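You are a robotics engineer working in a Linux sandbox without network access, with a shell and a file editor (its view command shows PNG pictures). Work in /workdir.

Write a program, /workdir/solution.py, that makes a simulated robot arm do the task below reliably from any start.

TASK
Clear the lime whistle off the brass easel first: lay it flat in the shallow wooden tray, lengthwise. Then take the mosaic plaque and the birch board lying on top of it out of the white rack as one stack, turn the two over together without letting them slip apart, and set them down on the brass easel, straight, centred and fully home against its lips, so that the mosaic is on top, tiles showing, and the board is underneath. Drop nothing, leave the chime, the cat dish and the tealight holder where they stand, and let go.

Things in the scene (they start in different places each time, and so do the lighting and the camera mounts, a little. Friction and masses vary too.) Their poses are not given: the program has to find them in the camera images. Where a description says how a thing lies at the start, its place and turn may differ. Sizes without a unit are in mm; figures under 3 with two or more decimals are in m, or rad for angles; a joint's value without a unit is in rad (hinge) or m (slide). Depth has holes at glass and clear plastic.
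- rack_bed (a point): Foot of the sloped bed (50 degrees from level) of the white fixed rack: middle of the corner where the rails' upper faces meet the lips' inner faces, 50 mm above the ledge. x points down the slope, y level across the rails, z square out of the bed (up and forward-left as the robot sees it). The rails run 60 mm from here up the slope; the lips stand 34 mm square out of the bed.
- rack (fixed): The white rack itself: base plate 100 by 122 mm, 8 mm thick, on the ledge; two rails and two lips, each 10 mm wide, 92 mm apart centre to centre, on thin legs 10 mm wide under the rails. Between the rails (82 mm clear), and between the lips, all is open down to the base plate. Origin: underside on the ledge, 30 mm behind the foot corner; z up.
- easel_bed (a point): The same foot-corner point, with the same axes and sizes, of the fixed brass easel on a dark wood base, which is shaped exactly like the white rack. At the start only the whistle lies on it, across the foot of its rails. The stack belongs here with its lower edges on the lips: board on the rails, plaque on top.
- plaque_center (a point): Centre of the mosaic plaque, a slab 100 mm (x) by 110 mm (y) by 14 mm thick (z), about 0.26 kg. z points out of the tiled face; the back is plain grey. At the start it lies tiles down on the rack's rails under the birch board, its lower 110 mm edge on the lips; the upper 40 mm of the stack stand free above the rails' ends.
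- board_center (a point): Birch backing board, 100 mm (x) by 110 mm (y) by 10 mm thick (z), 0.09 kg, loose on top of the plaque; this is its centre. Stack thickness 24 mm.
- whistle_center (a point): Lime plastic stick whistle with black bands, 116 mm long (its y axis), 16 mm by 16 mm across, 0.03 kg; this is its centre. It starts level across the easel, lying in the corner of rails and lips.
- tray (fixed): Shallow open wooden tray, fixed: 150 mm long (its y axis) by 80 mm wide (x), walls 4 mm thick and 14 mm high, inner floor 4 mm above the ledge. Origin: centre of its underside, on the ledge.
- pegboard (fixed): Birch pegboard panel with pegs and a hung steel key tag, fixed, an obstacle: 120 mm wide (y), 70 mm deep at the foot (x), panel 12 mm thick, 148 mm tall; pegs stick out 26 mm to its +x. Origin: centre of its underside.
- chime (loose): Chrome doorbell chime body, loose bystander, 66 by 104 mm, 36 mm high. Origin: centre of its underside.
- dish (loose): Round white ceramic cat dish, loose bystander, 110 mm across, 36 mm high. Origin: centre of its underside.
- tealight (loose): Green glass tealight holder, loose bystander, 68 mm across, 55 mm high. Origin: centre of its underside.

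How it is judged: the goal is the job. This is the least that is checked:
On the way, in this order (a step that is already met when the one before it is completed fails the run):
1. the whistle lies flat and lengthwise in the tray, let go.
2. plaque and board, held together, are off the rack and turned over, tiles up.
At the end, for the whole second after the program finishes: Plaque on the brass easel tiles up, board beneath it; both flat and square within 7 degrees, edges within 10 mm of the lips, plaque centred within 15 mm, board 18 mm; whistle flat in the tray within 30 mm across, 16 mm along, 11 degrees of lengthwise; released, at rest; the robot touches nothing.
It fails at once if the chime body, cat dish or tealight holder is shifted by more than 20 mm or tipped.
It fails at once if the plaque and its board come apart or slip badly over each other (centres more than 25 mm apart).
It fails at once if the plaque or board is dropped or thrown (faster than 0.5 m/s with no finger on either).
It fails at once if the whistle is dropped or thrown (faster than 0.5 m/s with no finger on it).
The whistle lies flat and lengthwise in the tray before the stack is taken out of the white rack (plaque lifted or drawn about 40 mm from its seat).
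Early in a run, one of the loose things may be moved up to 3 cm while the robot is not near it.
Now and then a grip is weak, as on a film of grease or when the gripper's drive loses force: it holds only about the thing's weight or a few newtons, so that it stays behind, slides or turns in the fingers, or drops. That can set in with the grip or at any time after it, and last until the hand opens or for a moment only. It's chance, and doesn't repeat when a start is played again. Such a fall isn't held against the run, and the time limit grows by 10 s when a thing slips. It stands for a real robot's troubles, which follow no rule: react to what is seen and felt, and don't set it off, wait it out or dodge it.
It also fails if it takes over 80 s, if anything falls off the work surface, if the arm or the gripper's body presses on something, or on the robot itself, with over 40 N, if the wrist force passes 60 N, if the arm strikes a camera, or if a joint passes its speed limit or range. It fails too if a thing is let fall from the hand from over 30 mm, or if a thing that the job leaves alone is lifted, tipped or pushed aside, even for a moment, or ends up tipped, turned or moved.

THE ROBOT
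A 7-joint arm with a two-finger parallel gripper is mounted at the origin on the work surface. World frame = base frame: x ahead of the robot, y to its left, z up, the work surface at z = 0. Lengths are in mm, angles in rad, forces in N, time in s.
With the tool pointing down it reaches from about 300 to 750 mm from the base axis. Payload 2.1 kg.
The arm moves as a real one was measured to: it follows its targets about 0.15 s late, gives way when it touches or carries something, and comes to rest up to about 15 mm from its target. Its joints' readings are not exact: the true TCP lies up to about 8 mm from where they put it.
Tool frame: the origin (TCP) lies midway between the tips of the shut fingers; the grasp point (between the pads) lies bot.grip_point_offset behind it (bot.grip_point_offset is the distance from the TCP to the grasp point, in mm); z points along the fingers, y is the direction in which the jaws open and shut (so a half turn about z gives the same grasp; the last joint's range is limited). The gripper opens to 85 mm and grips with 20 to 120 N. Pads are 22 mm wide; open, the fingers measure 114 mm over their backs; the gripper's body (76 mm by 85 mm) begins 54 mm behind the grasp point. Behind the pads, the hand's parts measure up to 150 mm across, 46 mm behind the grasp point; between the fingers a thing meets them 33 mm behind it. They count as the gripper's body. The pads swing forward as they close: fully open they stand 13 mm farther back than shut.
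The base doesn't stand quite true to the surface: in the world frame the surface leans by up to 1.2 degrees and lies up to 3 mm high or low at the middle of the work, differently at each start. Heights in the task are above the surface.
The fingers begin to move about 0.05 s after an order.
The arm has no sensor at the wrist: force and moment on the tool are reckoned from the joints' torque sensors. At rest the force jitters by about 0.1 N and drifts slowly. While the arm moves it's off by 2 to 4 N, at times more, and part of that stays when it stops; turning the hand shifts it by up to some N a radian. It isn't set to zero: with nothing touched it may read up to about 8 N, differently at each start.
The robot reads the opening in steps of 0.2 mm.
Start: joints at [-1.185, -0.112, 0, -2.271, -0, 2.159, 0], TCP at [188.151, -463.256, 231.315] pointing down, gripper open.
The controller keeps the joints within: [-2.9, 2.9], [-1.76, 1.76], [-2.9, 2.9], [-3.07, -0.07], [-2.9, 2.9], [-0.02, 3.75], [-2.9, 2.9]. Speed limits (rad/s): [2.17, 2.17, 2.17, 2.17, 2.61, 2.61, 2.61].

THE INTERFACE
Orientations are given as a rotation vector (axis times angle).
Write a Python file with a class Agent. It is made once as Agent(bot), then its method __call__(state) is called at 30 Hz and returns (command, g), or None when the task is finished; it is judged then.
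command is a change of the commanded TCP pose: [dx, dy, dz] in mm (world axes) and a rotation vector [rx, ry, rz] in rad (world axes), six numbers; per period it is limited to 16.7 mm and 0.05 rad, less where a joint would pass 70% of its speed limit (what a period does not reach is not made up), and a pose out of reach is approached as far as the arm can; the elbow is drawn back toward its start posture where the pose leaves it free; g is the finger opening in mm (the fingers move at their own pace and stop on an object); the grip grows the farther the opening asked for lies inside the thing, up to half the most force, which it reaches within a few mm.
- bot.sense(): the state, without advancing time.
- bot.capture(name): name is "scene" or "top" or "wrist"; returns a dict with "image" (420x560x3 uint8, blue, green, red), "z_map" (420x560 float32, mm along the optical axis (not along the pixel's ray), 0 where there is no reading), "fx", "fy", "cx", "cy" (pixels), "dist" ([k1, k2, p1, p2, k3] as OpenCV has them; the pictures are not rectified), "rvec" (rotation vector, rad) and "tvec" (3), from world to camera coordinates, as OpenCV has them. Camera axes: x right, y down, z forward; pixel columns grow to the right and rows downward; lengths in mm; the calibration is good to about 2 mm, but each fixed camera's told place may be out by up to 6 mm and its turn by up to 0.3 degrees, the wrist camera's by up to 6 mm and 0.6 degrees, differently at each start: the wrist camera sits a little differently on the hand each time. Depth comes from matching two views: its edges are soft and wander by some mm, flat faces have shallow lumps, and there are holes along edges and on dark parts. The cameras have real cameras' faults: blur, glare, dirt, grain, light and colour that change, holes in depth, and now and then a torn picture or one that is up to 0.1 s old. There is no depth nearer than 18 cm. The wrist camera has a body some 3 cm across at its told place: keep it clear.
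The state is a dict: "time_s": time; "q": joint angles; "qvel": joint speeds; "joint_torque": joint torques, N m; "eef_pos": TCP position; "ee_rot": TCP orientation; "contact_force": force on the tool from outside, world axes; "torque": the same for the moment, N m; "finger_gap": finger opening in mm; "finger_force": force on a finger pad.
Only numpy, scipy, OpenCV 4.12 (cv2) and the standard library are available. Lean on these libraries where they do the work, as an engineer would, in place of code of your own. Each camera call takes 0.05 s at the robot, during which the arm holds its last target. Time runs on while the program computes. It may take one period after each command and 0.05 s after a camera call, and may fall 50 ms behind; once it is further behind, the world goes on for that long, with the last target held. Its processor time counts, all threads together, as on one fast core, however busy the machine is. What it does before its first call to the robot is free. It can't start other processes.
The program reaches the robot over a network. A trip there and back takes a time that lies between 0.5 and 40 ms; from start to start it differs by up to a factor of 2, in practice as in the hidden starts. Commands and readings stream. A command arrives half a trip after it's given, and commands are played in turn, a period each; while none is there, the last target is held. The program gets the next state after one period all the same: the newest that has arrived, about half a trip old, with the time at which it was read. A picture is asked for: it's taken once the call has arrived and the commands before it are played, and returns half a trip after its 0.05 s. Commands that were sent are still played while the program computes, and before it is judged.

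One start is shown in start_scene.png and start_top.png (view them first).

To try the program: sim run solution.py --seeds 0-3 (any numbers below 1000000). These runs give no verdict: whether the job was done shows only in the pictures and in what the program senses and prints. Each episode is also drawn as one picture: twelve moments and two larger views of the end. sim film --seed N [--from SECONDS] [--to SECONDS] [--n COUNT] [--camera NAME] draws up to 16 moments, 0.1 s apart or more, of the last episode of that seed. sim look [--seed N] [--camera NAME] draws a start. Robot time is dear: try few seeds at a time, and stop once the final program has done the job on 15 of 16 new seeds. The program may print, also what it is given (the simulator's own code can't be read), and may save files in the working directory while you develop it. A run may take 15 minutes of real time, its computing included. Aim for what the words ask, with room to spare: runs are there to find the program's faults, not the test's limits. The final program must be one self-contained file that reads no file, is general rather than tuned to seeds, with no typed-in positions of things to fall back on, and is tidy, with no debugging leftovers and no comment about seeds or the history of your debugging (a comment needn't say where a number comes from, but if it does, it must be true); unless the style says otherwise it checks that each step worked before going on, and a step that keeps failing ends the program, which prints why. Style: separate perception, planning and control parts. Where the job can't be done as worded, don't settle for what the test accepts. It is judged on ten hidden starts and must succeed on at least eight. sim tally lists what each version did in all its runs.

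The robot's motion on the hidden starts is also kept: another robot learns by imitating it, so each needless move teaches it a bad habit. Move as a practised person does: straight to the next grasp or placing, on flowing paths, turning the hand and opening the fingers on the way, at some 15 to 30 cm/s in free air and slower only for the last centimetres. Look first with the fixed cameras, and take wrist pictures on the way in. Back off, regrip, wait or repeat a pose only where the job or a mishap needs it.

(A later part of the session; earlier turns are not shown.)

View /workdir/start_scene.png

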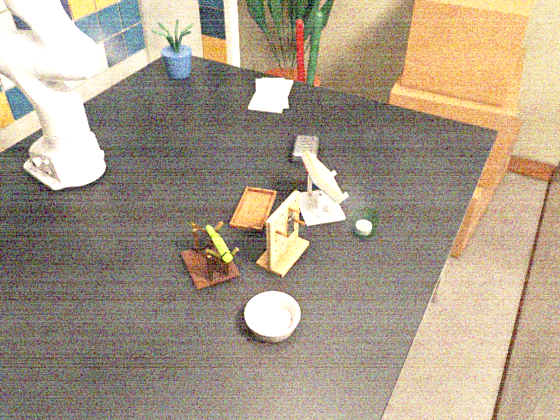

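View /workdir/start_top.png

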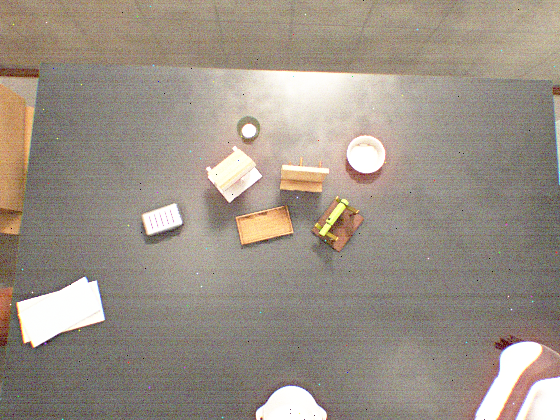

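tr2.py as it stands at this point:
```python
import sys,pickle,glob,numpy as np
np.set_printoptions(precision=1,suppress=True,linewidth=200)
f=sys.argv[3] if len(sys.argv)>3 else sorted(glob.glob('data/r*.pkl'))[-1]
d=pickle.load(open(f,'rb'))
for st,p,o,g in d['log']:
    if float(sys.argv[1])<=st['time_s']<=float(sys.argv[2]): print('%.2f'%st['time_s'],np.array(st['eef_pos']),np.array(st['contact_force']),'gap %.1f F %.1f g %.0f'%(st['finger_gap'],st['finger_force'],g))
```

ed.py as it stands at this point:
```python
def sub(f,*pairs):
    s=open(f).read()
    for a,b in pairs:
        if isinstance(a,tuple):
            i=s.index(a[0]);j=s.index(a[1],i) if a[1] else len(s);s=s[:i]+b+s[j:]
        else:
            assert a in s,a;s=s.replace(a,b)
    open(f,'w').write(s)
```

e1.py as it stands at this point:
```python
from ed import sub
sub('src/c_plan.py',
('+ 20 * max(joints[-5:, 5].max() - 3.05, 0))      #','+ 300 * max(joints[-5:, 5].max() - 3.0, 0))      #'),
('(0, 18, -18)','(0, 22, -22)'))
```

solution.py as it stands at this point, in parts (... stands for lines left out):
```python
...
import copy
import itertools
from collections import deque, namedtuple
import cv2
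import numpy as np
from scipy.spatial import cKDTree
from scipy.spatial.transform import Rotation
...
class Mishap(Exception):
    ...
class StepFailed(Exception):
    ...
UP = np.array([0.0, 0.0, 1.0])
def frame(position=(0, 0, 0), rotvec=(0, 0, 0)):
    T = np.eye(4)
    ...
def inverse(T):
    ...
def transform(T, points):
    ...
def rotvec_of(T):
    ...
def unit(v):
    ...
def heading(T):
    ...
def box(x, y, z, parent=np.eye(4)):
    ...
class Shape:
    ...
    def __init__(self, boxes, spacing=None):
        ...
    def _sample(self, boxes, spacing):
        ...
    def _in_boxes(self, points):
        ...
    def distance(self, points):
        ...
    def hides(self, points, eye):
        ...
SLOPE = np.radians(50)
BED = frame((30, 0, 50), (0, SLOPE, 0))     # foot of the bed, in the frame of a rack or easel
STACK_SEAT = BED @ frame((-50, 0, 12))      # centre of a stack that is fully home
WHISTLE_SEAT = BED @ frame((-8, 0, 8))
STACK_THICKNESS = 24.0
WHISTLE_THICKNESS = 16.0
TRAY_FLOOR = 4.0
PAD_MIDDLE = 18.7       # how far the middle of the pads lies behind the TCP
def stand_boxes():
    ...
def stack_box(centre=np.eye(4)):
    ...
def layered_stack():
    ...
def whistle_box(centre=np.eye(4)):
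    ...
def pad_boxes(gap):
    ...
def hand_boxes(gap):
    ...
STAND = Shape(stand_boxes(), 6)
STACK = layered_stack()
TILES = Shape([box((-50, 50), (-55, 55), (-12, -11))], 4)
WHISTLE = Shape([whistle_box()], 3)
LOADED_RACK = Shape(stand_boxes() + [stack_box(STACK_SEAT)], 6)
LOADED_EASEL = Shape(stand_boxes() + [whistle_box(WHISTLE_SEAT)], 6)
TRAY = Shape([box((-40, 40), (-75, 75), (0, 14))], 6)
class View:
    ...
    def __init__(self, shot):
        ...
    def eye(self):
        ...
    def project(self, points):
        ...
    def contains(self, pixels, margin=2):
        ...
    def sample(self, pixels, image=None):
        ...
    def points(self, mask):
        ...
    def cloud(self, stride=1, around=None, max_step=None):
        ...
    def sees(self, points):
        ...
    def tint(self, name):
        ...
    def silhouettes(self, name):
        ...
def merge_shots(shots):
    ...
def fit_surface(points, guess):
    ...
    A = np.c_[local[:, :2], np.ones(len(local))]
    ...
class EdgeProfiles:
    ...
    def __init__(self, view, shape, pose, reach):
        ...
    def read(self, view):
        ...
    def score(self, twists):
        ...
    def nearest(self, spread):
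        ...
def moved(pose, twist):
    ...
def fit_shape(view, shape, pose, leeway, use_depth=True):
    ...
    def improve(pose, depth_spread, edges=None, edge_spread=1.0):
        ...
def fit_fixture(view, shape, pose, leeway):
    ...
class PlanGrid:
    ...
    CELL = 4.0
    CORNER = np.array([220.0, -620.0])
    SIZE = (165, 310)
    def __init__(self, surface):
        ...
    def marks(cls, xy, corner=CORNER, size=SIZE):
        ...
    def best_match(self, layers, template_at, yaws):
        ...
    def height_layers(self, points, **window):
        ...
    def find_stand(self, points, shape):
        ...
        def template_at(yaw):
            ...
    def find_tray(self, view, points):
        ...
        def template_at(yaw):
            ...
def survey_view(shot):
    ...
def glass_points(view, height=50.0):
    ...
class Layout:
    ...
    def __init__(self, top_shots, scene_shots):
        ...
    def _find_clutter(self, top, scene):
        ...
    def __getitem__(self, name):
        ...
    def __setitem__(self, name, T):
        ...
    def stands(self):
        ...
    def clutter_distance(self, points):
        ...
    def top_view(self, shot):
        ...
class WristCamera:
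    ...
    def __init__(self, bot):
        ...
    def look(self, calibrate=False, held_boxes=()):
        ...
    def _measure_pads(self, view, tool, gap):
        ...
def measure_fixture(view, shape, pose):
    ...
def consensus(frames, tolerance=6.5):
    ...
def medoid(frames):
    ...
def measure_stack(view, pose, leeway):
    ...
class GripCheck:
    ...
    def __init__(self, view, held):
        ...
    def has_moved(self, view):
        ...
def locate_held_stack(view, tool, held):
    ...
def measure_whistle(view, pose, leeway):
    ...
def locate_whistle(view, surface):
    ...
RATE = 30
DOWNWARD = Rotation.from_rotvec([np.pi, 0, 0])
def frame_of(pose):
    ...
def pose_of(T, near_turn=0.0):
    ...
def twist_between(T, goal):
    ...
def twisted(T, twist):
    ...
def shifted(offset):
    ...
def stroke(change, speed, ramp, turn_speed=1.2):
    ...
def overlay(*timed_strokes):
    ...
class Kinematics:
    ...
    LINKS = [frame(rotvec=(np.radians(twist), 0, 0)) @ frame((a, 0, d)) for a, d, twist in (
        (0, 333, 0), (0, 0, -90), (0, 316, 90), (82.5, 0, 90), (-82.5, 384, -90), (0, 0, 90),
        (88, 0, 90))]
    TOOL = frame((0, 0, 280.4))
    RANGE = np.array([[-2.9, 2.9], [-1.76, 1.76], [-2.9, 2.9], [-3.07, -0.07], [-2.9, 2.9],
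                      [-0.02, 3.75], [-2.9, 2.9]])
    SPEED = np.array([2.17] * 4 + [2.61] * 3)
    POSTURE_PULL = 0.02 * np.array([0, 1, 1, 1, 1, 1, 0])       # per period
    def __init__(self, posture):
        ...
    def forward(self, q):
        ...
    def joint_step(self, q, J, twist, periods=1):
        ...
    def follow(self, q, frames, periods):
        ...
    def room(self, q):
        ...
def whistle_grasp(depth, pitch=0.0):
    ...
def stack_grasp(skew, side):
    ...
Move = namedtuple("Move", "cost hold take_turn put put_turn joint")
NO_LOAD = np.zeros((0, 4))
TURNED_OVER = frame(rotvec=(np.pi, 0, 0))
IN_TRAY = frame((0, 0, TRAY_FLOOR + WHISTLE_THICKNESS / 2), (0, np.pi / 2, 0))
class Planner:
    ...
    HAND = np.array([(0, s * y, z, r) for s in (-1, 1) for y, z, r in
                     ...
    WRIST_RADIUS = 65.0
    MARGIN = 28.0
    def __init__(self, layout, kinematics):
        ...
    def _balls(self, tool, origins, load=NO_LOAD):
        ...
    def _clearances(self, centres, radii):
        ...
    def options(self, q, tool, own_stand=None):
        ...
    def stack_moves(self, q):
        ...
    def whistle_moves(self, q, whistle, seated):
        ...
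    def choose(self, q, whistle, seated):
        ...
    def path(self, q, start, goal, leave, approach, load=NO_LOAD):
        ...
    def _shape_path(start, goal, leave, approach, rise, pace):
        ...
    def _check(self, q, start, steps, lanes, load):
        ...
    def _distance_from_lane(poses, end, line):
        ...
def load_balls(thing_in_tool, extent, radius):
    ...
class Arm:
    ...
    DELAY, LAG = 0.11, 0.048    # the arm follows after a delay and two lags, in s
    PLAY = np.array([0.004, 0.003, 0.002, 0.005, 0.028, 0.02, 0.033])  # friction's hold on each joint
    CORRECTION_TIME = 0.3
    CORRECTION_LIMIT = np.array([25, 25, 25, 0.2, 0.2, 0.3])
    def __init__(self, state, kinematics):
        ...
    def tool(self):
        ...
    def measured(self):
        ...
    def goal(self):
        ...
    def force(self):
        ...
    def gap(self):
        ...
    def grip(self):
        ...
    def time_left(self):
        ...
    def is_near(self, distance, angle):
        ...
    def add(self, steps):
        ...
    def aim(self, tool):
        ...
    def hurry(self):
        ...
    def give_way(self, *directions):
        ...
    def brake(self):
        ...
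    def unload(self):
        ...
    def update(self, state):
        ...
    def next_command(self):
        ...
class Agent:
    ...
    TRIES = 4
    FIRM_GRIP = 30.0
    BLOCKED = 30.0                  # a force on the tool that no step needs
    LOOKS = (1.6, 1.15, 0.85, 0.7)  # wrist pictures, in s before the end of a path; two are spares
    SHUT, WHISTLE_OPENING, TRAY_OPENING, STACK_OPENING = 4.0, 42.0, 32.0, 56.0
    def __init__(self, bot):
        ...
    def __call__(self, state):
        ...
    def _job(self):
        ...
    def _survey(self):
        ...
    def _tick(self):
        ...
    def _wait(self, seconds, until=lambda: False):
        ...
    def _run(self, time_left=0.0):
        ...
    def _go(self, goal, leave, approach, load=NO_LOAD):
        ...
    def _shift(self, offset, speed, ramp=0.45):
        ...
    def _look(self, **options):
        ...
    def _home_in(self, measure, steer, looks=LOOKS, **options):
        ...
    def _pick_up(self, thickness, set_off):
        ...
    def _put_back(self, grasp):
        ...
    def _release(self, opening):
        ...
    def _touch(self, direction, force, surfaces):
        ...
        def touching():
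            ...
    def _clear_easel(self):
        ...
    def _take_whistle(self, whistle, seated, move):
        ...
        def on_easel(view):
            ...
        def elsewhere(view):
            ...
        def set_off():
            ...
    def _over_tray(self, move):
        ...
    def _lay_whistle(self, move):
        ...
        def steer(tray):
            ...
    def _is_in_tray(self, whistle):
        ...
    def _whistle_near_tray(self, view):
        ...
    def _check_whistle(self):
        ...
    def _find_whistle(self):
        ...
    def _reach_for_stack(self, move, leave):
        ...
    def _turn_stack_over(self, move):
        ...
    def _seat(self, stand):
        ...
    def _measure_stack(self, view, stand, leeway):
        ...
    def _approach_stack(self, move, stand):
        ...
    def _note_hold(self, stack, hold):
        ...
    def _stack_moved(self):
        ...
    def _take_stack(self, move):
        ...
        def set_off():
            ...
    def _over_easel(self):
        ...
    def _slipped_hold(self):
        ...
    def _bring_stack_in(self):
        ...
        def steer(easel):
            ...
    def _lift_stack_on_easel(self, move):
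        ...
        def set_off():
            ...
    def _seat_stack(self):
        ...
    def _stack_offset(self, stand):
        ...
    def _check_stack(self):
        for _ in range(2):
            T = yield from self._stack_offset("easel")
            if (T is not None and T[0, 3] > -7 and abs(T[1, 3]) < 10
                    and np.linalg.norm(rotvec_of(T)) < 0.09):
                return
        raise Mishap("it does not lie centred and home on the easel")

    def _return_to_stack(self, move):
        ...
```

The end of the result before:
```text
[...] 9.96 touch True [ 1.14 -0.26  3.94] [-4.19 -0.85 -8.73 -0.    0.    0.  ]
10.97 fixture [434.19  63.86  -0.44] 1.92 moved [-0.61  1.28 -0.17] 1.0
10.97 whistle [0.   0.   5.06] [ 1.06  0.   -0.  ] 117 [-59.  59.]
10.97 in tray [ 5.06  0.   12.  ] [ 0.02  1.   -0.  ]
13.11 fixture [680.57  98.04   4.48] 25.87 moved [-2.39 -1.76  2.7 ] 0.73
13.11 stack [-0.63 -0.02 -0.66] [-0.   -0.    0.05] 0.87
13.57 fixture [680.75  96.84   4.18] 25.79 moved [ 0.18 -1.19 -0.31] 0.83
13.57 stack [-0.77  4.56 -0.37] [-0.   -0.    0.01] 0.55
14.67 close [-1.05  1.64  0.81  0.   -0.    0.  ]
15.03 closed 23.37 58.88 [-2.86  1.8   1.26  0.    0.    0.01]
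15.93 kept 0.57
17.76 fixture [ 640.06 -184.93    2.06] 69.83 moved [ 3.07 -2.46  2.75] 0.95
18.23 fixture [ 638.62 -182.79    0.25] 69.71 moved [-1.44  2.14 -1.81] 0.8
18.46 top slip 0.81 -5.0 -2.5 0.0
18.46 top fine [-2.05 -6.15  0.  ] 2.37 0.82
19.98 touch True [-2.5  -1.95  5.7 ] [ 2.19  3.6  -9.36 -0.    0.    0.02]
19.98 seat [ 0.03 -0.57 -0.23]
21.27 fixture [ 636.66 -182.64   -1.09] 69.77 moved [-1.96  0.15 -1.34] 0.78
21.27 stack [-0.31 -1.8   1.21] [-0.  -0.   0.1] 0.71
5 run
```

```bash
cd /workdir && python3 tr2.py 11.9 14.3 data/r1799217625_506_-16.pkl | awk 'NR%3==0'; sim film --seed 112 --from 11.8 --to 14.2 --n 8 --camera scene
```

```text
11.97 [648.4 217.1 147.9] [ 2.8 -0.4 -0.3] gap 56.0 F 0.0 g 56
12.07 [649.9 224.8 145.4] [ 3.  -0.1 -0.4] gap 56.0 F 0.0 g 56
12.17 [650.5 232.  140.4] [2.  1.  0.1] gap 56.0 F 0.0 g 56
12.27 [650.5 238.7 132.1] [ 2.7 -0.4 -0.3] gap 56.0 F 0.0 g 56
12.37 [650.1 245.2 122.4] [ 2.   0.5 -1.3] gap 56.0 F 0.0 g 56
12.47 [649.8 251.2 114.1] [2.5 0.7 0.4] gap 56.0 F 0.0 g 56
12.57 [651.  255.8 110.8] [3.  1.6 3.3] gap 56.0 F 0.0 g 56
12.67 [651.3 257.6 108.9] [3.6 2.9 4.5] gap 56.0 F 0.0 g 56
12.77 [651.4 258.  108.3] [3.9 5.  5.5] gap 56.0 F 0.0 g 56
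12.87 [651.4 258.1 108.1] [4.4 5.1 6.3] gap 56.0 F 0.0 g 56
12.97 [651.3 258.2 107.9] [4.3 4.7 7.3] gap 56.0 F 0.0 g 56
13.07 [651.3 258.3 107.8] [4.5 4.1 8.5] gap 56.0 F 0.0 g 56
13.17 [651.2 258.4 107.8] [4.2 3.3 9.6] gap 56.0 F 0.0 g 4
13.27 [652.3 257.6 106.7] [4.5 1.2 3.4] gap 42.8 F 0.0 g 4
13.37 [650.9 257.4 102.8] [3.2 1.3 0.4] gap 27.8 F 0.0 g 4
13.47 [651.1 257.7 101.9] [2.8 0.5 5.3] gap 23.4 F 59.7 g 4
13.72 [651.1 257.7 101.9] [2.7 0.2 6.7] gap 23.4 F 59.9 g 4
13.82 [651.  257.9 101.9] [ 3.7 -1.7  6.6] gap 23.4 F 59.9 g 4
13.92 [650.6 258.1 101.9] [ 5.4 -1.8  5.4] gap 23.4 F 59.7 g 4
14.02 [650.  258.3 102. ] [5.3 1.3 0.9] gap 23.4 F 59.1 g 4
14.12 [648.8 258.2 102.7] [ 5.7  3.7 -3.4] gap 23.4 F 58.8 g 4
14.22 [647.4 256.  107.7] [ 3.6  7.1 -8. ] gap 23.2 F 64.8 g 4
picture: /workdir/pics/part_3_112.png
```

```bash
cd /workdir && cat > e1.py <<'E'
from ed import sub
sub('src/e_agent.py',
('''                    and np.linalg.norm(rotvec_of(T)) < 0.09):
                return
''','''                    and np.linalg.norm(rotvec_of(T)) < 0.09):
                print(f"Done: the stack lies {max(-T[0, 3], 0):.0f} mm from the lips "
                      f"and {abs(T[1, 3]):.0f} mm off centre.")
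                return
'''))
E
python3 e1.py; python3 mk.py; awk 'length>105' solution.py; sim run solution.py --seeds 200-207
```

```text
seed 200: ran (21.9 s, 0.76 s of it while the program computed)
  peaks (forces smoothed over 0.04 s; joint_speed as a share of its limit): {'wrist_N': 8.69, 'joint_speed': 0.4}
  printed:
    Done: the stack lies 0 mm from the lips and 5 mm off centre.
seed 201: ran (22.57 s, 0.62 s of it while the program computed)
  peaks (forces smoothed over 0.04 s; joint_speed as a share of its limit): {'wrist_N': 24.21, 'joint_speed': 0.53}
  printed:
    The grip is weak; gripping anew.
    The grip is weak; gripping anew.
    Done: the stack lies 0 mm from the lips and 2 mm off centre.
seed 202: ran (20.58 s, 0.89 s of it while the program computed)
  peaks (forces smoothed over 0.04 s; joint_speed as a share of its limit): {'wrist_N': 9.46, 'joint_speed': 0.46}
  printed:
    Done: the stack lies 0 mm from the lips and 3 mm off centre.
seed 203: ran (20.81 s, 0.72 s of it while the program computed)
  peaks (forces smoothed over 0.04 s; joint_speed as a share of its limit): {'wrist_N': 12.59, 'joint_speed': 0.46}
  printed:
    Done: the stack lies 0 mm from the lips and 1 mm off centre.
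seed 204: ran (21.84 s, 0.8 s of it while the program computed)
  peaks (forces smoothed over 0.04 s; joint_speed as a share of its limit): {'wrist_N': 10.05, 'joint_speed': 0.48}
  printed:
    Done: the stack lies 0 mm from the lips and 4 mm off centre.
seed 205: ran (22.65 s, 0.68 s of it while the program computed)
  peaks (forces smoothed over 0.04 s; joint_speed as a share of its limit): {'wrist_N': 9.97, 'joint_speed': 0.44}
  printed:
    Done: the stack lies 0 mm from the lips and 6 mm off centre.
seed 206: ran (20.91 s, 0.62 s of it while the program computed)
  peaks (forces smoothed over 0.04 s; joint_speed as a share of its limit): {'wrist_N': 9.91, 'joint_speed': 0.51}
  printed:
    Done: the stack lies 0 mm from the lips and 1 mm off centre.
seed 207: ran (20.67 s, 0.58 s of it while the program computed)
  peaks (forces smoothed over 0.04 s; joint_speed as a share of its limit): {'wrist_N': 11.14, 'joint_speed': 0.51}
  printed:
    Done: the stack lies 0 mm from the lips and 3 mm off centre.
seed 200 drawn, picture: /workdir/pics/film_71_200.png
seed 201 drawn, picture: /workdir/pics/film_71_201.png
seed 202 drawn, picture: /workdir/pics/film_71_202.png
seed 203 drawn, picture: /workdir/pics/film_71_203.png
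seed 204 drawn, picture: /workdir/pics/film_71_204.png
seed 205 drawn, picture: /workdir/pics/film_71_205.png
seed 206 drawn, picture: /workdir/pics/film_71_206.png
seed 207 drawn, picture: /workdir/pics/film_71_207.png
8 run
```

```bash
cd /workdir && sim run solution.py --seeds 208-215 | grep -v drawn; sim tally | tail -4; python3 - <<'E'
import cv2,glob,numpy as np
for name,rng in (('a',range(200,208)),('b',range(208,216))):
    t=[]
    for s in rng:
        im=cv2.imread(glob.glob(f'/workdir/pics/film_*_{s}.png')[0]);row=np.hstack([cv2.resize(im[450:675,900:1200],(400,300)),cv2.resize(im[675:,:600],(400,300))]);cv2.putText(row,str(s),(4,40),0,.7,(0,255,255),2);t.append(row)
    cv2.imwrite(f'/workdir/pics/{name}.png',np.vstack([np.hstack(t[i:i+2]) for i in range(0,8,2)]))
E
```

View /workdir/pics/a.png

View /workdir/pics/b.png

```text
seed 208: ran (21.92 s, 0.82 s of it while the program computed)
  peaks (forces smoothed over 0.04 s; joint_speed as a share of its limit): {'wrist_N': 8.93, 'joint_speed': 0.47}
  printed:
    Done: the stack lies 0 mm from the lips and 2 mm off centre.
seed 209: ran (23.22 s, 0.73 s of it while the program computed)
  peaks (forces smoothed over 0.04 s; joint_speed as a share of its limit): {'wrist_N': 10.76, 'joint_speed': 0.56}
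  printed:
    Done: the stack lies 0 mm from the lips and 6 mm off centre.
seed 210: ran (23.77 s, 0.63 s of it while the program computed)
  peaks (forces smoothed over 0.04 s; joint_speed as a share of its limit): {'wrist_N': 8.56, 'joint_speed': 0.56}
  printed:
    The stack has slipped in the fingers; measuring it anew.
    Done: the stack lies 0 mm from the lips and 4 mm off centre.
seed 211: ran (21.51 s, 0.7 s of it while the program computed)
  peaks (forces smoothed over 0.04 s; joint_speed as a share of its limit): {'wrist_N': 10.75, 'joint_speed': 0.46}
  printed:
    Done: the stack lies 0 mm from the lips and 5 mm off centre.
seed 212: ran (22.2 s, 0.73 s of it while the program computed)
  peaks (forces smoothed over 0.04 s; joint_speed as a share of its limit): {'wrist_N': 9.79, 'joint_speed': 0.58}
  printed:
    Done: the stack lies 0 mm from the lips and 1 mm off centre.
seed 213: ran (23.69 s, 0.82 s of it while the program computed)
  peaks (forces smoothed over 0.04 s; joint_speed as a share of its limit): {'wrist_N': 12.12, 'joint_speed': 0.52}
  printed:
    The stack has slipped in the fingers; measuring it anew.
    Done: the stack lies 0 mm from the lips and 10 mm off centre.
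seed 214: ran (22.84 s, 0.74 s of it while the program computed)
  peaks (forces smoothed over 0.04 s; joint_speed as a share of its limit): {'wrist_N': 23.23, 'joint_speed': 0.54}
  printed:
    The grip is weak; gripping anew.
    Done: the stack lies 0 mm from the lips and 6 mm off centre.
seed 215: ran (21.02 s, 0.88 s of it while the program computed)
  peaks (forces smoothed over 0.04 s; joint_speed as a share of its limit): {'wrist_N': 10.77, 'joint_speed': 0.43}
  printed:
    Done: the stack lies 1 mm from the lips and 3 mm off centre.
8 run
version 10, solution.py: 4 runs, on seeds 100-103; peak wrist force 50 N, highest fall 0 mm, largest shift of a thing to be left alone 0 mm
version 11, cap.py: 32 runs, on seeds 100-131; peak wrist force 0 N, highest fall 0 mm, largest shift of a thing to be left alone 0 mm
version 12, dev.py: 5 runs, on seeds 103,110,112,120,125; peak wrist force 16 N, highest fall 1 mm, largest shift of a thing to be left alone 0 mm
version 13, solution.py as it stands: 16 runs, on seeds 200-215; peak wrist force 24 N, highest fall 1 mm, largest shift of a thing to be left alone 0 mm
```

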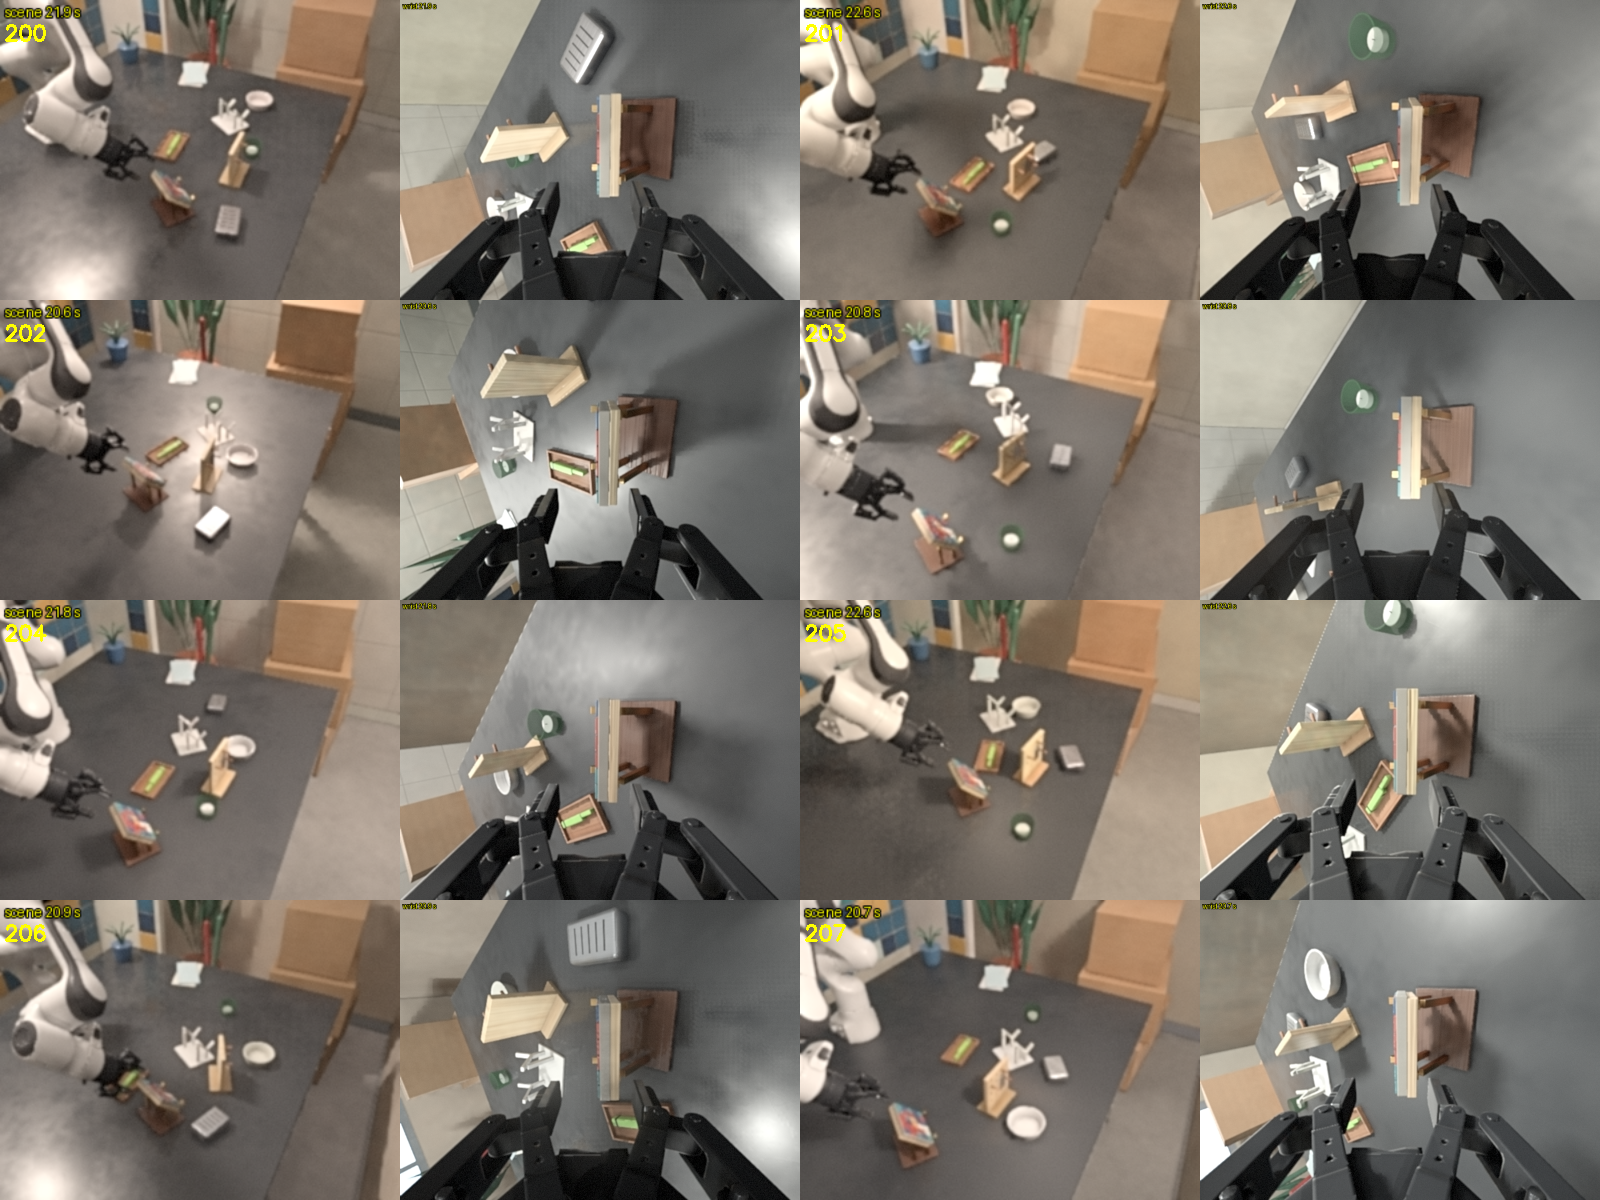

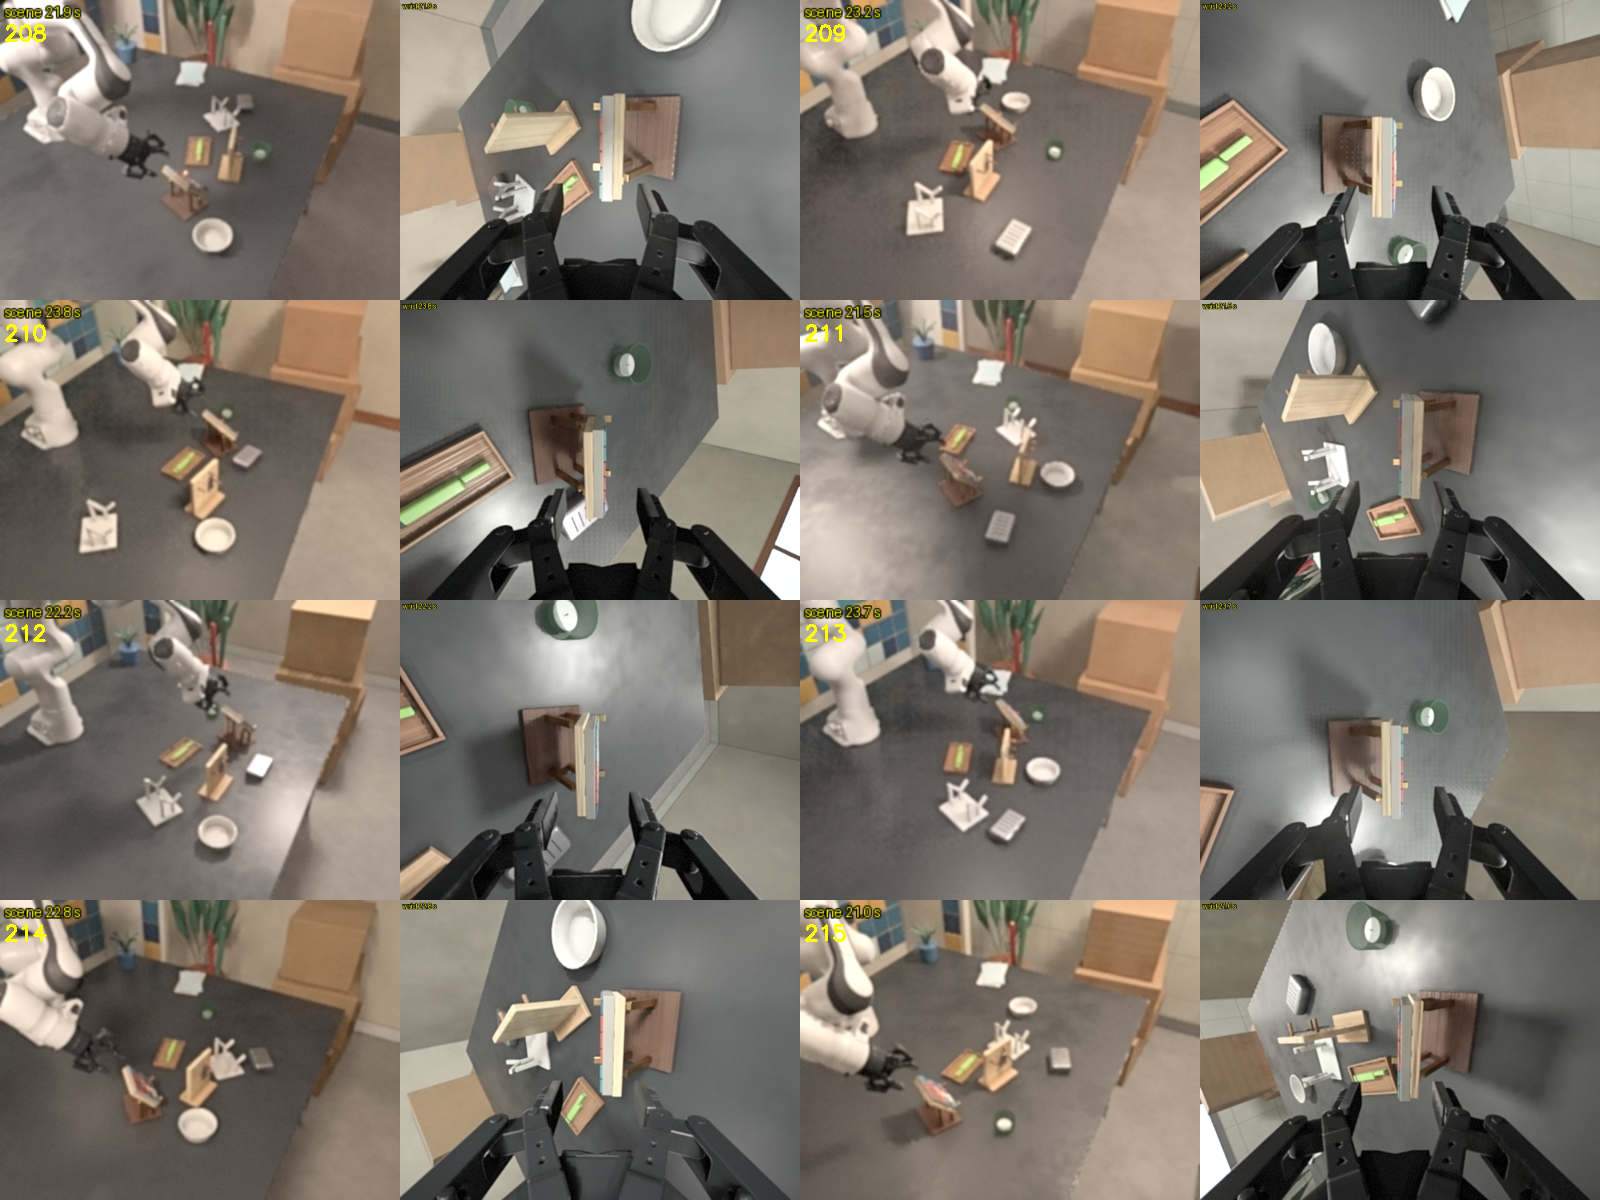

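```bash
cd /workdir && sim film --seed 213 --from 15 --to 21.6 --n 8 --camera wrist; sim film --seed 210 --from 15 --to 21.6 --n 8 --camera wrist; python3 - <<'E'
import cv2,glob,os,numpy as np
f=[max(glob.glob(f'/workdir/pics/part_*_{s}.png'),key=os.path.getmtime) for s in (213,210)]
cv2.imwrite('/workdir/pics/a.png',np.vstack([cv2.imread(x) for x in f]))
E
sim tally; grep -nE "DBG|seed|open\(|pickle" solution.py; grep -n "^import\|^from" solution.py
```

View /workdir/pics/a.png

```text
picture: /workdir/pics/part_4_213.png
picture: /workdir/pics/part_5_210.png
versions 1-1: 8 runs
version 2, ex.py: 1 runs, on seeds 0; peak wrist force 2 N, highest fall 0 mm, largest shift of a thing to be left alone 0 mm
version 3, dev.py: 1 runs, on seeds 0; peak wrist force 13 N, highest fall 0 mm, largest shift of a thing to be left alone 0 mm
version 4, dev.py: 1 runs, on seeds 1; peak wrist force 24 N, highest fall 14 mm, largest shift of a thing to be left alone 0 mm
version 5, dev.py: 3 runs, on seeds 1-3; peak wrist force 23 N, highest fall 1 mm, largest shift of a thing to be left alone 0 mm
version 6, dev.py: 5 runs, on seeds 1,4-7; peak wrist force 14 N, highest fall 0 mm, largest shift of a thing to be left alone 0 mm
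version 7, dev.py: 1 runs, on seeds 4; peak wrist force 43 N, highest fall 80 mm, largest shift of a thing to be left alone 0 mm
version 8, dev.py: 1 runs, on seeds 5; peak wrist force 23 N, highest fall 84 mm, largest shift of a thing to be left alone 0 mm
version 9, dev.py: 1 runs, on seeds 6; peak wrist force 8 N, highest fall 0 mm, largest shift of a thing to be left alone 0 mm
version 10, solution.py: 4 runs, on seeds 100-103; peak wrist force 50 N, highest fall 0 mm, largest shift of a thing to be left alone 0 mm
version 11, cap.py: 32 runs, on seeds 100-131; peak wrist force 0 N, highest fall 0 mm, largest shift of a thing to be left alone 0 mm
version 12, dev.py: 5 runs, on seeds 103,110,112,120,125; peak wrist force 16 N, highest fall 1 mm, largest shift of a thing to be left alone 0 mm
version 13, solution.py as it stands: 16 runs, on seeds 200-215; peak wrist force 24 N, highest fall 1 mm, largest shift of a thing to be left alone 0 mm
12:import copy
13:import itertools
14:from collections import deque, namedtuple
16:import cv2
17:import numpy as np
18:from scipy.spatial import cKDTree
19:from scipy.spatial.transform import Rotation
```

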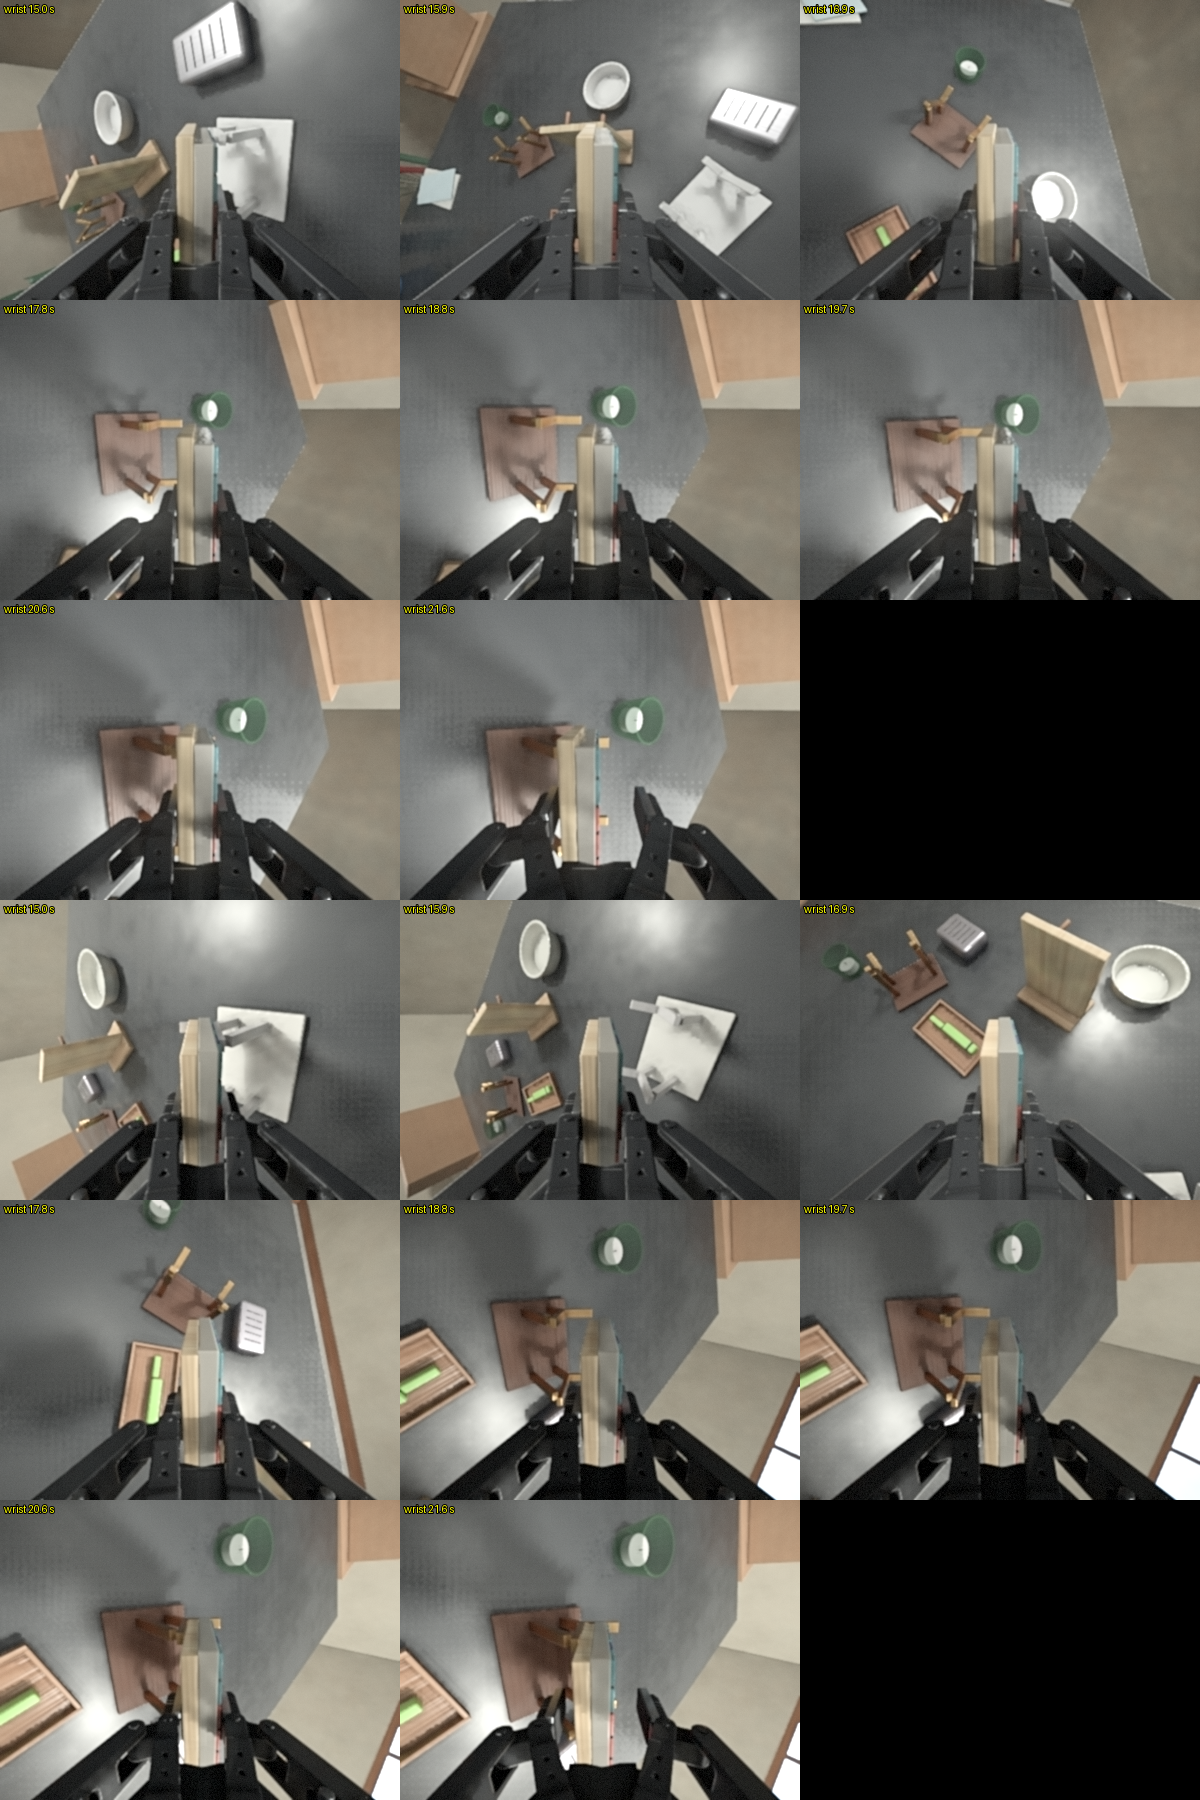

